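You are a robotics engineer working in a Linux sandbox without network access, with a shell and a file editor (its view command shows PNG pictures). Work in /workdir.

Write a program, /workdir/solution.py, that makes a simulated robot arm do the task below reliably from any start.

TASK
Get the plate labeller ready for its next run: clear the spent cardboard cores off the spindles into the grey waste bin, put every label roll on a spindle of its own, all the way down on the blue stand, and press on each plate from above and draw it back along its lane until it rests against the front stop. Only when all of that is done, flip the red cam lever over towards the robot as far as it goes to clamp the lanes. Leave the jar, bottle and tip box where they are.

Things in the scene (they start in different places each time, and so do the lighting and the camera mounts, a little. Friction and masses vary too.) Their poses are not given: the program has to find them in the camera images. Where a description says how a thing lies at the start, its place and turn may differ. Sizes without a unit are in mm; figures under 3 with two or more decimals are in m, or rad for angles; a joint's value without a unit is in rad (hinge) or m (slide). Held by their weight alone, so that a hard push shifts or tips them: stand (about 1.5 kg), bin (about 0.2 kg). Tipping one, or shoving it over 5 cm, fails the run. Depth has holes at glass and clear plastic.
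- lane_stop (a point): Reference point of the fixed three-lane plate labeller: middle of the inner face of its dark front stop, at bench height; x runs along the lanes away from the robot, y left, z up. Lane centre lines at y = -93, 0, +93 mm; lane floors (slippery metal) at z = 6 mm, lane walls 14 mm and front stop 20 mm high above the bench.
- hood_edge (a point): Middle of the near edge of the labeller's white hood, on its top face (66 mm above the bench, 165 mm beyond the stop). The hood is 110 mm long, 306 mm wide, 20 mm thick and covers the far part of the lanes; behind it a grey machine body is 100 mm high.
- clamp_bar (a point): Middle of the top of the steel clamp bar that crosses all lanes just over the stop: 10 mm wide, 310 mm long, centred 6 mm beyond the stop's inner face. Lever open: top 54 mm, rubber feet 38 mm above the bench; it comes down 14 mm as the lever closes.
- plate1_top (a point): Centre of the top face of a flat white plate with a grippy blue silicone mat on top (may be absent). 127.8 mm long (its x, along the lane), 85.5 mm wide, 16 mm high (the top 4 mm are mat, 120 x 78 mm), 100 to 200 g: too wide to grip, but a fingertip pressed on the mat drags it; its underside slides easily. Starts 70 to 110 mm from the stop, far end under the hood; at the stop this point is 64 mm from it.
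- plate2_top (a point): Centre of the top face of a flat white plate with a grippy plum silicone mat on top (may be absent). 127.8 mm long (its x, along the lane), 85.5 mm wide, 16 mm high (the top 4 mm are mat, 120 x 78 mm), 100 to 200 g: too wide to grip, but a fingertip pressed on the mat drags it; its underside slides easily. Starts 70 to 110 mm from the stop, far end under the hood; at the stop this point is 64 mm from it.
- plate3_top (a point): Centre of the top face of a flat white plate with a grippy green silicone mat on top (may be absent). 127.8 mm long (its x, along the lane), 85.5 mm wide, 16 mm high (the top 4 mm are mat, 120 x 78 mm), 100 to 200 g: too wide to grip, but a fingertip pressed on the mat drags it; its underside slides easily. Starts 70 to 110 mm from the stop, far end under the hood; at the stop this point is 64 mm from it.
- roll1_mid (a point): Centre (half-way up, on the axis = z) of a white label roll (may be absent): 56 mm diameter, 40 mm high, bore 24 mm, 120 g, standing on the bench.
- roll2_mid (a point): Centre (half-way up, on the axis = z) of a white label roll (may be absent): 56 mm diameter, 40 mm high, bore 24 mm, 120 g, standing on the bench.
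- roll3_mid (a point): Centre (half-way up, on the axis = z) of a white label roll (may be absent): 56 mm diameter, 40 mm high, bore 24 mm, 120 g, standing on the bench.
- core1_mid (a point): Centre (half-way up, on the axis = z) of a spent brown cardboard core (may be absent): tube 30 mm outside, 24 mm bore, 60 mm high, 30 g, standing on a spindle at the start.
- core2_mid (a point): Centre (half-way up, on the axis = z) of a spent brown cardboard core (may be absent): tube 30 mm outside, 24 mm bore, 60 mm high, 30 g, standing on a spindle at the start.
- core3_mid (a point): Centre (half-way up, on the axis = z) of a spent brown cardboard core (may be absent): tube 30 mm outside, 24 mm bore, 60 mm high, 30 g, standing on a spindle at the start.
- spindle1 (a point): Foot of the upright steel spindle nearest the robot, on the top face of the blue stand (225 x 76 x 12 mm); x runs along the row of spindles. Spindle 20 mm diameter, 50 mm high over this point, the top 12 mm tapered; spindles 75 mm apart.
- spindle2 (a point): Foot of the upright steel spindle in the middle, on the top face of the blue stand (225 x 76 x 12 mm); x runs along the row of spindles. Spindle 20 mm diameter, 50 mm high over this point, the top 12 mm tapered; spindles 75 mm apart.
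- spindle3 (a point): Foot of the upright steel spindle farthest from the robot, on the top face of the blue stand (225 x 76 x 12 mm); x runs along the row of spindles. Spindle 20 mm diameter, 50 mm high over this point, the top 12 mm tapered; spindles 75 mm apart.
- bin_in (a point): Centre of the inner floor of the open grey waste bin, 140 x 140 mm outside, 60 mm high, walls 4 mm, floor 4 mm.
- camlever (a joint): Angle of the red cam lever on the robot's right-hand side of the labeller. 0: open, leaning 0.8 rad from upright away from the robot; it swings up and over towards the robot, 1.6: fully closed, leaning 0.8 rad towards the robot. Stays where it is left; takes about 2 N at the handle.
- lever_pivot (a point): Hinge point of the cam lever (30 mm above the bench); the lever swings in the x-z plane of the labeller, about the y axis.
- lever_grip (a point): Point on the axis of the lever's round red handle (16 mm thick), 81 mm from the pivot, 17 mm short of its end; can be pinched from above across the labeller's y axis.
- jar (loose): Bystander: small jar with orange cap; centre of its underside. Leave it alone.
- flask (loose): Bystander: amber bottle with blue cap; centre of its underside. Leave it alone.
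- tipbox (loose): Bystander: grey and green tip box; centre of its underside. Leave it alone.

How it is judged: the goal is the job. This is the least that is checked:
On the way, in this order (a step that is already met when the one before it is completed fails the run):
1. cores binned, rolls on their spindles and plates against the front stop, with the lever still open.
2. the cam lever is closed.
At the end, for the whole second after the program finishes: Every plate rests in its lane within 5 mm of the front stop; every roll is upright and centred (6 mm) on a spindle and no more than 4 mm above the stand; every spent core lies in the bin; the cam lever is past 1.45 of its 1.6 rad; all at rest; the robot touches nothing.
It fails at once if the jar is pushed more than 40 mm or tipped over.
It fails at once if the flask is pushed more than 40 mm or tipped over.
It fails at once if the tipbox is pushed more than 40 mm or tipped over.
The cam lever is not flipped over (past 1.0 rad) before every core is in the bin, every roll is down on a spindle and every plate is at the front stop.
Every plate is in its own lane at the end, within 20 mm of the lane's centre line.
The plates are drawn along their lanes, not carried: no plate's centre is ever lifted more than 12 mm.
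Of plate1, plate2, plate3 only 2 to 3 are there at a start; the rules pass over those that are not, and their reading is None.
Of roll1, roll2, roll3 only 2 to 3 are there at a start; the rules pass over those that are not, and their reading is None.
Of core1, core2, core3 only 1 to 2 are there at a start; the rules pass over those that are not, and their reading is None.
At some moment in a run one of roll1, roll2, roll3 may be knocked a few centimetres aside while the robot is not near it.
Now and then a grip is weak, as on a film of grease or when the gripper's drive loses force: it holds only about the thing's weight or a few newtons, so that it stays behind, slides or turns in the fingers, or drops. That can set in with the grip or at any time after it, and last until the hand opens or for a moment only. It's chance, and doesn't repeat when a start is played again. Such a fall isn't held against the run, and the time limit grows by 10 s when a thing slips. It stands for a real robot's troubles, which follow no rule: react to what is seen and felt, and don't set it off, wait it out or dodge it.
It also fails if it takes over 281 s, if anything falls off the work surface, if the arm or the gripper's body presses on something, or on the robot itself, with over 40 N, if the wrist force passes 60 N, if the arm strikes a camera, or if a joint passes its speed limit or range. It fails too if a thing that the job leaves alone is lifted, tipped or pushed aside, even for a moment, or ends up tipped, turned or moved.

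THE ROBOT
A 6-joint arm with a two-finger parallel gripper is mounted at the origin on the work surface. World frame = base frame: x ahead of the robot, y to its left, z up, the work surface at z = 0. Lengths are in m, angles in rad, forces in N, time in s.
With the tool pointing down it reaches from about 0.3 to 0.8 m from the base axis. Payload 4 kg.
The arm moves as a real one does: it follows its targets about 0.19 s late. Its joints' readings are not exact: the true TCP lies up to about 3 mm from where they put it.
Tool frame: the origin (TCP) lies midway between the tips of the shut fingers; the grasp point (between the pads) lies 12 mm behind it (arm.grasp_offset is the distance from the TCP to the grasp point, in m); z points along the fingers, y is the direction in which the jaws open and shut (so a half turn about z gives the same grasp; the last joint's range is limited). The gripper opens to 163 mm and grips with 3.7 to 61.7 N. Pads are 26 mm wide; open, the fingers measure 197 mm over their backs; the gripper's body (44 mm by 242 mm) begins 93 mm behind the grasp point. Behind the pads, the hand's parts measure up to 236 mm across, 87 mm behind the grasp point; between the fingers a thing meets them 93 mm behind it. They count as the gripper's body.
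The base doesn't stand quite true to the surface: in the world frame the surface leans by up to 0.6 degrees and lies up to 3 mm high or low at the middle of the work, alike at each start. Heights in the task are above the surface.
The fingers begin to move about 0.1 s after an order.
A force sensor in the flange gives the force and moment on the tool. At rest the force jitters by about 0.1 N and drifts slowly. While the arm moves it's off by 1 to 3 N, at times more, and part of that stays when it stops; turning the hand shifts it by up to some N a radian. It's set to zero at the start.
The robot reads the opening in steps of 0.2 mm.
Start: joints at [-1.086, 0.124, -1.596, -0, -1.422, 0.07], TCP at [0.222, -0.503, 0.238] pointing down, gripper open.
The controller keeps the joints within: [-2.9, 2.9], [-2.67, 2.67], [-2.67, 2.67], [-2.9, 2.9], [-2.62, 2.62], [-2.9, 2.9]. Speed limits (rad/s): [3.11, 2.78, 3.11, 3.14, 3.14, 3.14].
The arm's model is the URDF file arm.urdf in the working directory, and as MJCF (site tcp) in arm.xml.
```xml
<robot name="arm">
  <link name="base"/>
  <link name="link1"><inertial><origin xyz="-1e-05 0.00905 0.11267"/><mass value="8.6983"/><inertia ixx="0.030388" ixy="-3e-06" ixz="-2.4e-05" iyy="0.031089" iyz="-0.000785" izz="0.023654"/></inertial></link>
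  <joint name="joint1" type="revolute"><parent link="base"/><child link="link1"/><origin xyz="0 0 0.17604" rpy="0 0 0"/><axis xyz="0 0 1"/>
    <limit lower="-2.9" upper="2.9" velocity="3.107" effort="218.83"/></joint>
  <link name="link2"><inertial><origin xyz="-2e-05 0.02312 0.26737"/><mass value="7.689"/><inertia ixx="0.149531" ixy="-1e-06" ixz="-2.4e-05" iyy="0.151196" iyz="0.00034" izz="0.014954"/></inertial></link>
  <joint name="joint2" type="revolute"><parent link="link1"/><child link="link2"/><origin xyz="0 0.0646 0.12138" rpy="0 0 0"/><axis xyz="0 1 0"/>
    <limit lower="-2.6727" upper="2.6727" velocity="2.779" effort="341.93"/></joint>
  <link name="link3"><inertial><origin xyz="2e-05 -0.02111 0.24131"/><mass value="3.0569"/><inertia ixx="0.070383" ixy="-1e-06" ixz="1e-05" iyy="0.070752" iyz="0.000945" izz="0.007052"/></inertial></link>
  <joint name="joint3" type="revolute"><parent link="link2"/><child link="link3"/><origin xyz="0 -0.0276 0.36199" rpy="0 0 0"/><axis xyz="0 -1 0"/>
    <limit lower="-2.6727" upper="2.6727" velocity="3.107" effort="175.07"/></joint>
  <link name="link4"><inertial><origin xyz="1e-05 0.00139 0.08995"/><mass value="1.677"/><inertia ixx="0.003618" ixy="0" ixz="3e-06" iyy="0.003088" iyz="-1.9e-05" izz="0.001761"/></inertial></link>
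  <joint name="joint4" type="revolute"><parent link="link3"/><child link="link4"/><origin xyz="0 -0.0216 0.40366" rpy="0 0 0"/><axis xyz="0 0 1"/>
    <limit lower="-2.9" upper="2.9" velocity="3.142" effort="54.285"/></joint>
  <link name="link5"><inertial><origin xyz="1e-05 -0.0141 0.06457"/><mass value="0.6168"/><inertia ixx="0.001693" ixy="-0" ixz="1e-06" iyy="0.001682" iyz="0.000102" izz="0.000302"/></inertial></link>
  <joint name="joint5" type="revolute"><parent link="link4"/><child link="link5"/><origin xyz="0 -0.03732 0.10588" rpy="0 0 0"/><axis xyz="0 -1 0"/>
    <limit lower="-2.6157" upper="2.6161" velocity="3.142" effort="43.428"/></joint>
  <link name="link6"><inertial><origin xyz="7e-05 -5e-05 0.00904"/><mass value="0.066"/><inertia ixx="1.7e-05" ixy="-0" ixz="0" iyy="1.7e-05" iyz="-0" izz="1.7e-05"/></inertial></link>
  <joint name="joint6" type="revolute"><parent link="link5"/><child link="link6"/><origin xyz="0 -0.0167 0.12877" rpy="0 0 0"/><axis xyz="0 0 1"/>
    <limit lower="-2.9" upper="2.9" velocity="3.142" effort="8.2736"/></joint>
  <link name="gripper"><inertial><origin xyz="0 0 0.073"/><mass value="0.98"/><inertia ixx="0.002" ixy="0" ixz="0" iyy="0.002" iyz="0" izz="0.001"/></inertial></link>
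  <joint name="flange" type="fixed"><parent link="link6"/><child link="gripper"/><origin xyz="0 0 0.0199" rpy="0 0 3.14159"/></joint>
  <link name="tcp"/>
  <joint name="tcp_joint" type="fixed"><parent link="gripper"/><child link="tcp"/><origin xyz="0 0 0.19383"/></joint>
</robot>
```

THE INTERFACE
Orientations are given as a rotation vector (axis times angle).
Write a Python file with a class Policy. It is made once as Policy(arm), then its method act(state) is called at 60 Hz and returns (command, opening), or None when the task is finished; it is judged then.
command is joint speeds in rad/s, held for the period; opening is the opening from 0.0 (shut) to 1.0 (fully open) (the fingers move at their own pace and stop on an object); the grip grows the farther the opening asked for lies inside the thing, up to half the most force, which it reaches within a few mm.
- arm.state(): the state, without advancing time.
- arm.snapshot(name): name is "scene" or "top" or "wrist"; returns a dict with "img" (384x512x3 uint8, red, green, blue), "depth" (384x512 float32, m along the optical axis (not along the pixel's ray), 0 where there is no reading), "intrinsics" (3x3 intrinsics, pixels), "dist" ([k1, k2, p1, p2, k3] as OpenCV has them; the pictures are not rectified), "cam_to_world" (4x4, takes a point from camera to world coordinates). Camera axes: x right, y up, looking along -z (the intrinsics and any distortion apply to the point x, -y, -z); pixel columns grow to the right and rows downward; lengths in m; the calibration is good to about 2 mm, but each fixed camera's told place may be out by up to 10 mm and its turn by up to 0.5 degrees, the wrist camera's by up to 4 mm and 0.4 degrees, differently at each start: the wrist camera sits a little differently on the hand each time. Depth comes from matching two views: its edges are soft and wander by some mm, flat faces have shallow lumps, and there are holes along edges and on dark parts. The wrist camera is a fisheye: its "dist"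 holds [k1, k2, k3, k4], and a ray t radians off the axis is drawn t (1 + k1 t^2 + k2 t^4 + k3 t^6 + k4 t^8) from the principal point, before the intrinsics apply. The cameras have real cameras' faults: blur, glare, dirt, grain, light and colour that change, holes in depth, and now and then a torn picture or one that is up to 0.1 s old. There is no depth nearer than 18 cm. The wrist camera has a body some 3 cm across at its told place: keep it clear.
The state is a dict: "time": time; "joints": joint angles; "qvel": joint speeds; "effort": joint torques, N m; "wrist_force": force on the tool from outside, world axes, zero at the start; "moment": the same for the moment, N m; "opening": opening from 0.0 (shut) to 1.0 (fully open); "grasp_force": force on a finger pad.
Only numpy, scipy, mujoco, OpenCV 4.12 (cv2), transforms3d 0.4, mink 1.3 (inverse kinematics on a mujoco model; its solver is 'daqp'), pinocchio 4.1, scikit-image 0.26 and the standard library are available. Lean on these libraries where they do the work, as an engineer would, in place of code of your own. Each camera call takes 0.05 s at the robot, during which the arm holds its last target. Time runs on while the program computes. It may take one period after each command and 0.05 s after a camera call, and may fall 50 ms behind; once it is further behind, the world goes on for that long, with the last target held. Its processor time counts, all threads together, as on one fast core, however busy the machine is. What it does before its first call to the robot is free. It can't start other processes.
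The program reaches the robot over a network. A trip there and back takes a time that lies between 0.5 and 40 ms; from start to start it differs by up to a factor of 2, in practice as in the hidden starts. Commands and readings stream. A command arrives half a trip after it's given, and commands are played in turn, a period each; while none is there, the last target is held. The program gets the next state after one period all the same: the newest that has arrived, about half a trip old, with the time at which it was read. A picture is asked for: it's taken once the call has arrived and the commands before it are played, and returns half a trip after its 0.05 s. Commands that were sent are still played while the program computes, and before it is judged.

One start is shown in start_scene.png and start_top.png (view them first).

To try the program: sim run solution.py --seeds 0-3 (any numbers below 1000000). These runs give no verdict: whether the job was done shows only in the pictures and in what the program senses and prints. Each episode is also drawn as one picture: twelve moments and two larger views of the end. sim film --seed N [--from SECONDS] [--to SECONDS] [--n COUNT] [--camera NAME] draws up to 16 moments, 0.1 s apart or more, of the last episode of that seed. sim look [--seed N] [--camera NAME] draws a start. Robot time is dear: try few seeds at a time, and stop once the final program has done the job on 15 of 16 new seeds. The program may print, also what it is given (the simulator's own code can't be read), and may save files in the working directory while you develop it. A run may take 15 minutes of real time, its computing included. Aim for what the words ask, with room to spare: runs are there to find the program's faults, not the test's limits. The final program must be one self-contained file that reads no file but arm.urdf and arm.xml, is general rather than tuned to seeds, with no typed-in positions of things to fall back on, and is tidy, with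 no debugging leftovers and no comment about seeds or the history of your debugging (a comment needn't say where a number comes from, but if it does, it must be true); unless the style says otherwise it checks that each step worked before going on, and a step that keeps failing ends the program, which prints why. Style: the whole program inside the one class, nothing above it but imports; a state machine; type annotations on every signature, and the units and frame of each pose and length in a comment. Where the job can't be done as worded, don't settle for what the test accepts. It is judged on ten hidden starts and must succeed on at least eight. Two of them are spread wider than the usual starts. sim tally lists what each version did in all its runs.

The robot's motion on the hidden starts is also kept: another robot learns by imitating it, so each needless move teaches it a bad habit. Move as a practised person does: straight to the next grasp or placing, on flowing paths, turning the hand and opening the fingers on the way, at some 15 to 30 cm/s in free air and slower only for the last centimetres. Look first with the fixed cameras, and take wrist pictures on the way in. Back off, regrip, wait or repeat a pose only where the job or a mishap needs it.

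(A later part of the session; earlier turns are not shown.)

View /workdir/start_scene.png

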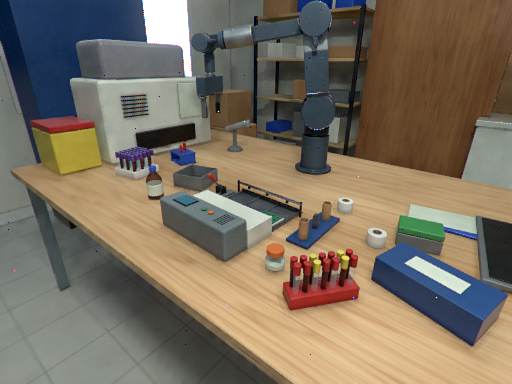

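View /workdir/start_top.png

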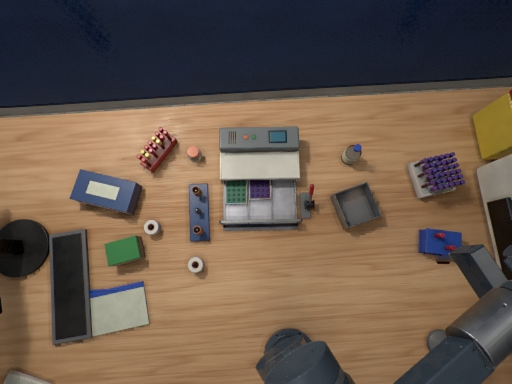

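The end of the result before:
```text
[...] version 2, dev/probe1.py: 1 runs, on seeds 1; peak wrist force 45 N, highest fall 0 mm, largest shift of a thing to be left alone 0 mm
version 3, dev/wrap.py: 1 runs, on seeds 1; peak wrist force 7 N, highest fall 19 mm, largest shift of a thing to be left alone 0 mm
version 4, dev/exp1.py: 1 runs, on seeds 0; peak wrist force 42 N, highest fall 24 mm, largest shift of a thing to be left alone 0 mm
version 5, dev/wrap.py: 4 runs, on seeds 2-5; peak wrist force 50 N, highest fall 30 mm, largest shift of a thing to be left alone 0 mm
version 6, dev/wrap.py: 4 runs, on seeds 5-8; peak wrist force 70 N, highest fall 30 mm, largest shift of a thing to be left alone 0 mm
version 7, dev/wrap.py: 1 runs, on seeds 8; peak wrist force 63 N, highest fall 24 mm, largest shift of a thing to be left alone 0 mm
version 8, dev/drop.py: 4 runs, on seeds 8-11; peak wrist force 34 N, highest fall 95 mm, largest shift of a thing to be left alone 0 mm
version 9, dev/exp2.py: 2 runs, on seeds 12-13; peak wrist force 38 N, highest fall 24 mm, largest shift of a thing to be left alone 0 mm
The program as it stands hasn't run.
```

View /workdir/start_top.png

```bash
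cd /workdir && cat dev/plot.py dev/u.py; python dev/plot.py old/r4417571.pkl 0 30; grep -v "match\|gap\|fit" old/r4417571.txt | head -90
```

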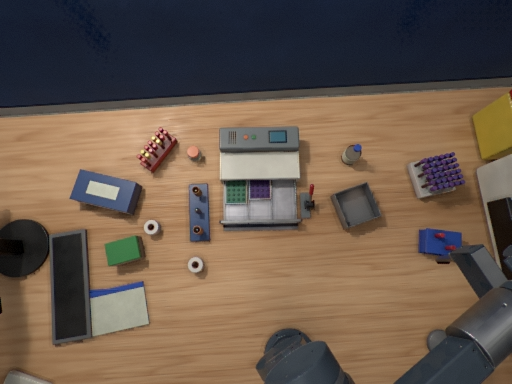

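```text
from u import *
import sys
d=load(sys.argv[1]); L=d['log']; t=np.array([l[0]['time'] for l in L]); H=np.array([l[2] for l in L]); C=np.array([l[1] for l in L])
F=np.array([l[0]['wrist_force']-l[5] for l in L]); G=np.array([l[0]['grasp_force'] for l in L]); O=np.array([l[0]['opening']*163 for l in L])
t0=float(sys.argv[2]) if len(sys.argv)>2 else 0; t1=float(sys.argv[3]) if len(sys.argv)>3 else t[-1]
V=np.r_[0,0,np.linalg.norm(H[2:,:3]-H[:-2,:3],axis=1)/np.maximum(t[2:]-t[:-2],1e-3)]
rows=[]
for name,ys,lo,hi,step in [('speed',[V],0,0.35,0.1),('z hand/lead',[H[:,2],C[:,2]],0,0.25,0.05),('F xyz',F.T,-15,15,5),('grip N, opening mm',[G,O],0,100,20),('yaw tilt',[H[:,3],H[:,4]],-1.6,1.6,0.8)]:
    im=np.full((220,1900,3),255,np.uint8)
    for v in np.arange(lo,hi+1e-9,step): y=int(210-200*(v-lo)/(hi-lo)); im[y]=220; cv2.putText(im,'%.2f'%v,(0,y),0,0.35,(0,0,0))
    for v in np.arange(np.ceil(t0),t1,1 if t1-t0<30 else 2): x=int(1900*(v-t0)/(t1-t0)); im[:,x]=220; cv2.putText(im,'%d'%v,(x,218),0,0.35,(0,0,0))
    for y,c in zip(ys,[(0,0,200),(0,150,0),(200,0,0)]): cv2.polylines(im,[np.c_[1900*(t-t0)/(t1-t0),210-200*(np.clip(y,lo,hi)-lo)/(hi-lo)].astype(np.int32)],False,c)
    cv2.putText(im,name,(50,15),0,0.5,(0,0,0)); rows.append(im)
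cv2.imwrite('pics/a.png',np.vstack(rows))
import numpy as np, cv2, pickle, mujoco
np.set_printoptions(precision=4,suppress=True,linewidth=160)
M=mujoco.MjModel.from_xml_path('/workdir/arm.xml'); D=mujoco.MjData(M)
def fk(q):
    D.qpos[:]=q; mujoco.mj_kinematics(M,D); T=np.eye(4); T[:3,:3]=D.site_xmat[0].reshape(3,3); T[:3,3]=D.site_xpos[0]; return T
def rays(s):
    K=s['intrinsics']; d=np.array(s['dist'],float)
    u,v=np.meshgrid(np.arange(512.),np.arange(384.))
    if len(d)==5:
        p=cv2.undistortPoints(np.stack([u,v],-1).reshape(-1,1,2),K,d).reshape(384,512,2)
        return np.stack([p[...,0],-p[...,1],-np.ones_like(u)],-1)
    x=(u-K[0,2])/K[0,0]; y=(v-K[1,2])/K[1,1]; r=np.hypot(x,y)+1e-9
    t=np.linspace(0,1.9,2000); f=t*(1+d[0]*t**2+d[1]*t**4+d[2]*t**6+d[3]*t**8)
    th=np.interp(r,f,t); k=np.tan(np.minimum(th,1.5))/r
    return np.stack([x*k,-y*k,-np.ones_like(u)],-1)
def cloud(s):
    P=rays(s)*s['depth'][...,None]; T=s['cam_to_world']
    W=P@T[:3,:3].T+T[:3,3]; W[s['depth']<=0]=np.nan; return W
def project(s,P):
    T=s['cam_to_world']; K=s['intrinsics']; d=np.array(s['dist'],float)
    c=(np.asarray(P)-T[:3,3])@T[:3,:3]; x,y,z=c[...,0],-c[...,1],-c[...,2]
    if len(d)==5:
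        x=x/z;y=y/z;r2=x*x+y*y;k=1+d[0]*r2+d[1]*r2**2+d[4]*r2**3
        x,y=x*k+2*d[2]*x*y+d[3]*(r2+2*x*x),y*k+d[2]*(r2+2*y*y)+2*d[3]*x*y
    else:
        r=np.hypot(x,y)+1e-12;t=np.arctan2(r,z);f=t*(1+d[0]*t**2+d[1]*t**4+d[2]*t**6+d[3]*t**8)/r
        x=x*f;y=y*f
    return np.stack([K[0,0]*x+K[0,2],K[1,1]*y+K[1,2]],-1)
def hcol(z,lo=-0.01,hi=0.11):
    im=cv2.applyColorMap(np.clip(np.nan_to_num((z-lo)/(hi-lo))*255,0,255).astype(np.uint8),cv2.COLORMAP_TURBO); im[np.isnan(z)]=0; return im
def load(f):
    d=pickle.load(open(f,'rb'))
    for s in d.get('shots',[]):
        if s['depth'].dtype==np.uint16: s['depth']=(s['depth']/2e4).astype(np.float32); s['img']=cv2.imdecode(s['img'],1)
    return d
def plane(W):
    P=W[::3,::3].reshape(-1,3); P=P[np.isfinite(P[:,2])]; P=P[(abs(P[:,2])<0.04)&(P[:,0]>0.15)&(P[:,0]<0.85)&(abs(P[:,1])<0.55)]
    A=np.c_[P[:,:2],np.ones(len(P))]; c=np.array([0,0,np.median(P[:,2])])
    for t in (0.012,0.008,0.005,0.004,0.004):
        k=abs(P[:,2]-A@c)<t; c=np.linalg.lstsq(A[k],P[k,2],rcond=None)[0]
    return c,np.std((P[:,2]-A@c)[k])
0.00 == _survey [] [] {} 0.0
0.00   shot 0 wrist hand [ 0.2216 -0.5033  0.2382 -1.156 ] drift [0. 0. 0. 0.]
0.00   shot 1 top hand [ 0.2216 -0.5033  0.2382 -1.156 ] drift [0. 0. 0. 0.]
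0.00 == _pull_core ['core', 'core', None] [('roll', [0.326, -0.359]), ('roll', [0.506, 0.268])] {0.0: 0.111, -0.093: 0.079} 0.6356501646877671
2.50   shot 2 top hand [ 0.3748 -0.0934  0.1821 -0.4348] drift [0. 0. 0. 0.]
3.08   shot 3 wrist hand [ 0.4202  0.0358  0.1612 -0.2068] drift [0.0045 0.0108 0.0014 0.0176]
3.67   shot 4 wrist hand [ 0.4758  0.1571  0.136  -0.0068] drift [0.0034 0.0053 0.0036 0.0069]
4.01   shot 5 wrist hand [0.4846 0.168  0.1051 0.0058] drift [0.0002 0.0003 0.0047 0.0001]
5.62 == _bin_core [None, 'core', None] [('roll', [0.339, -0.36]), ('roll', [0.52, 0.267])] {0.0: 0.111, -0.093: 0.079} 0.6356501646877671
7.62 DROP
7.64   shot 6 wrist hand [ 0.5    -0.2809  0.1244 -0.0004] drift [0.0004 0.0108 0.0001 0.    ]
7.79 FAILED lost hold of a core
7.79 == _search [None, 'core', None] [('roll', [0.339, -0.36]), ('roll', [0.52, 0.267])] {0.0: 0.111, -0.093: 0.079} 0.6356501646877671
8.47   shot 7 wrist hand [ 0.502  -0.4005  0.1218 -0.0068] drift [0.0002 0.0003 0.0002 0.0001]
8.47      find core True [Policy.Thing(shape='roll', place=array([0.5195, 0.2668, 0.0006, 0.    ]), base=0.0, spread=array([0.006, 0.006, 0.01 , 0.03 ]))]
8.47 == _pull_core [None, 'core', None] [('roll', [0.339, -0.36]), ('roll', [0.52, 0.267])] {0.0: 0.111, -0.093: 0.079} 0.6356501646877671
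9.96   shot 8 top hand [ 0.5305 -0.1108  0.1314 -0.0064] drift [0. 0. 0. 0.]
10.53   shot 9 wrist hand [ 0.5433  0.0272  0.136  -0.0048] drift [0.0012 0.0106 0.0006 0.0002]
11.11   shot 10 wrist hand [0.556  0.1565 0.1343 0.0009] drift [0.0003 0.0057 0.0023 0.0007]
11.44   shot 11 wrist hand [ 0.5598  0.1685  0.104  -0.0017] drift [0.0002 0.0001 0.0049 0.0001]
13.05 == _bin_core [None, None, None] [('roll', [0.339, -0.36]), ('roll', [0.52, 0.267])] {0.0: 0.111, -0.093: 0.079} 0.6356501646877671
14.87   shot 12 wrist hand [ 0.5164 -0.2261  0.1231  0.0005] drift [0.0012 0.0107 0.0001 0.    ]
16.08   shot 13 top hand [ 0.5018 -0.3682  0.0712  0.0011] drift [0. 0. 0. 0.]
16.58   shot 14 wrist hand [ 0.4988 -0.3667  0.0855  0.0006] drift [0.0004 0.0002 0.0058 0.    ]
16.58      inbin 0.31265822784810127
16.58 == _pick [None, None, None] [('roll', [0.339, -0.36]), ('roll', [0.52, 0.267])] {0.0: 0.111, -0.093: 0.079} 0.6356501646877671
17.05   shot 15 wrist hand [ 0.477  -0.3681  0.127   0.0022] drift [0.0082 0.0007 0.0006 0.    ]
17.63   shot 16 wrist hand [ 0.3512 -0.3614  0.1084 -0.002 ] drift [0.0055 0.0002 0.0027 0.0005]
17.98   shot 17 wrist hand [ 0.3402 -0.3615  0.0707  0.0005] drift [0.0007 0.     0.0055 0.0002]
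19.35 == _mount_roll [None, None, None] [('roll', [0.52, 0.267])] {0.0: 0.111, -0.093: 0.079} 0.6356501646877671
20.20 DROP
20.38 FAILED lost hold of a roll
20.38 == _search [None, None, None] [('roll', [0.52, 0.267])] {0.0: 0.111, -0.093: 0.079} 0.6356501646877671
21.03   shot 18 wrist hand [ 0.4061 -0.1128  0.1147 -0.0017] drift [0.     0.0003 0.0009 0.0004]
21.03      find roll False 
21.03   shot 19 top hand [ 0.4061 -0.1128  0.1147 -0.0017] drift [0. 0. 0. 0.]
21.03      find roll True [Policy.Thing(shape='lying roll', place=array([ 0.5054, -0.3697,  0.0004,  1.3458]), base=0.0, spread=array([0.015, 0.015, 0.01 , 0.03 ]))]
21.03 == _pick [None, None, None] [('roll', [0.52, 0.267]), ('lying roll', [0.505, -0.37])] {0.0: 0.111, -0.093: 0.079} 0.6356501646877671
22.16   shot 20 wrist hand [ 0.4586 -0.2415  0.1164  0.7479] drift [0.0063 0.0118 0.     0.0517]
23.31   shot 21 wrist hand [ 0.5059 -0.3695  0.0713  1.4462] drift [0.0001 0.0002 0.0002 0.0001]
23.31 FAILED no hold on a lying roll
23.31 == _search [None, None, None] [('roll', [0.52, 0.267])] {0.0: 0.111, -0.093: 0.079} 0.6356501646877671
24.04   shot 22 wrist hand [ 0.5071 -0.3707  0.1142  1.4462] drift [0.0001 0.     0.0019 0.    ]
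24.04      find roll True [Policy.Thing(shape='roll', place=array([ 0.3899, -0.1959, -0.0034,  0.    ]), base=0.0016827090084552757, spread=array([0.015, 0.015, 0.01 , 0.03 ]))]
24.04 == _pick [None, None, None] [('roll', [0.52, 0.267]), ('roll', [0.39, -0.196])] {0.0: 0.111, -0.093: 0.079} 0.6356501646877671
25.02   shot 23 wrist hand [ 0.4532 -0.2926  0.114   0.7846] drift [0.0067 0.0088 0.0002 0.0516]
25.69   shot 24 wrist hand [ 0.3951 -0.2041  0.1059  0.0619] drift [0.0032 0.0045 0.0022 0.0255]
26.02   shot 25 wrist hand [ 0.391  -0.1971  0.0726  0.0013] drift [0.0005 0.0004 0.0054 0.0011]
27.38 == _mount_roll [None, None, None] [('roll', [0.52, 0.267])] {0.0: 0.111, -0.093: 0.079} 0.6356501646877671
28.12   shot 26 top hand [ 0.4164 -0.1024  0.0793 -0.0003] drift [0. 0. 0. 0.]
28.78   shot 27 wrist hand [0.4544 0.0537 0.0971 0.0008] drift [0.0027 0.0104 0.0012 0.0001]
29.30 DROP
29.48 FAILED lost hold of a roll
29.48 == _search [None, None, None] [('roll', [0.613, 0.293])] {0.0: 0.111, -0.093: 0.079} 0.6356501646877671
30.22   shot 28 wrist hand [0.4846 0.1696 0.1146 0.001 ] drift [0.0001 0.     0.0014 0.    ]
30.22      find roll True [Policy.Thing(shape='roll', place=array([0.6127, 0.2932, 0.0006, 0.    ]), base=0.0, spread=array([0.006, 0.006, 0.01 , 0.03 ]))]
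30.22 == _pick ['roll', None, None] [('roll', [0.613, 0.293])] {0.0: 0.111, -0.093: 0.079} 0.6356501646877671
30.75   shot 29 wrist hand [0.5129 0.1971 0.1164 0.0005] drift [0.0067 0.0063 0.0003 0.0002]
31.33   shot 30 wrist hand [0.607  0.2862 0.1053 0.0031] drift [0.0043 0.004  0.003  0.0002]
31.67   shot 31 wrist hand [0.6156 0.2941 0.0773 0.0021] drift [0.0005 0.0003 0.004  0.0001]
33.02 == _mount_roll ['roll', None, None] [] {0.0: 0.111, -0.093: 0.079} 0.6356501646877671
33.45   shot 32 wrist hand [0.6191 0.2789 0.0767 0.0078] drift [0.0019 0.0058 0.0063 0.0002]
35.10   shot 33 top hand [0.6318 0.1687 0.028  0.0023] drift [0. 0. 0. 0.]
35.77   shot 34 wrist hand [0.6324 0.1689 0.0722 0.0023] drift [0.0007 0.0002 0.0072 0.    ]
35.77 == _draw_plate ['roll', None, 'roll'] [] {0.0: 0.111, -0.093: 0.079} 0.6356501646877671
36.55   shot 35 wrist hand [ 0.6472  0.0632  0.1197 -0.0352] drift [0.0008 0.011  0.     0.0038]
37.14   shot 36 wrist hand [ 0.6599 -0.066   0.1229 -0.0865] drift [0.0003 0.0057 0.0022 0.0027]
37.48   shot 37 wrist hand [ 0.6615 -0.075   0.0903 -0.0867] drift [0.0004 0.0001 0.005  0.0001]
45.17   shot 38 wrist hand [ 0.5486 -0.0679  0.0497 -0.092 ] drift [0.0009 0.0003 0.007  0.0005]
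45.17 == _draw_plate ['roll', None, 'roll'] [] {-0.093: 0.0738} 0.6356501646877671
49.01   shot 39 wrist hand [ 0.5603 -0.1613  0.0483 -0.0908] drift [0.001  0.0002 0.0071 0.    ]
49.01 == _close_lever ['roll', None, 'roll'] [] {} 0.6356501646877671
49.42   shot 40 wrist hand [ 0.5681 -0.1725  0.0953 -0.0888] drift [0.0026 0.004  0.0048 0.0001]
49.42      lever True [ 0.5731 -0.2603 -0.0008 -0.09  ] 0.6207498182644977
50.01   shot 41 wrist hand [ 0.6191 -0.2574  0.1629 -0.0922] drift [0.0022 0.0042 0.001  0.0004]
50.01      lever True [ 0.5737 -0.2604 -0.0015 -0.09  ] 0.6048910136892348
50.26   shot 42 wrist hand [ 0.6209 -0.2638  0.1463 -0.0902] drift [0.0006 0.0003 0.0034 0.0004]
50.26      lever True [ 0.5746 -0.2605 -0.0014 -0.09  ] 0.6054120772238404
54.04   shot 43 wrist hand [ 0.5146 -0.256   0.1374 -0.0903] drift [0.0003 0.0001 0.0012 0.    ]
54.04      lever True [ 0.5738 -0.2606 -0.0014 -0.09  ] -0.8123343138960486
```

View /workdir/pics/a.png

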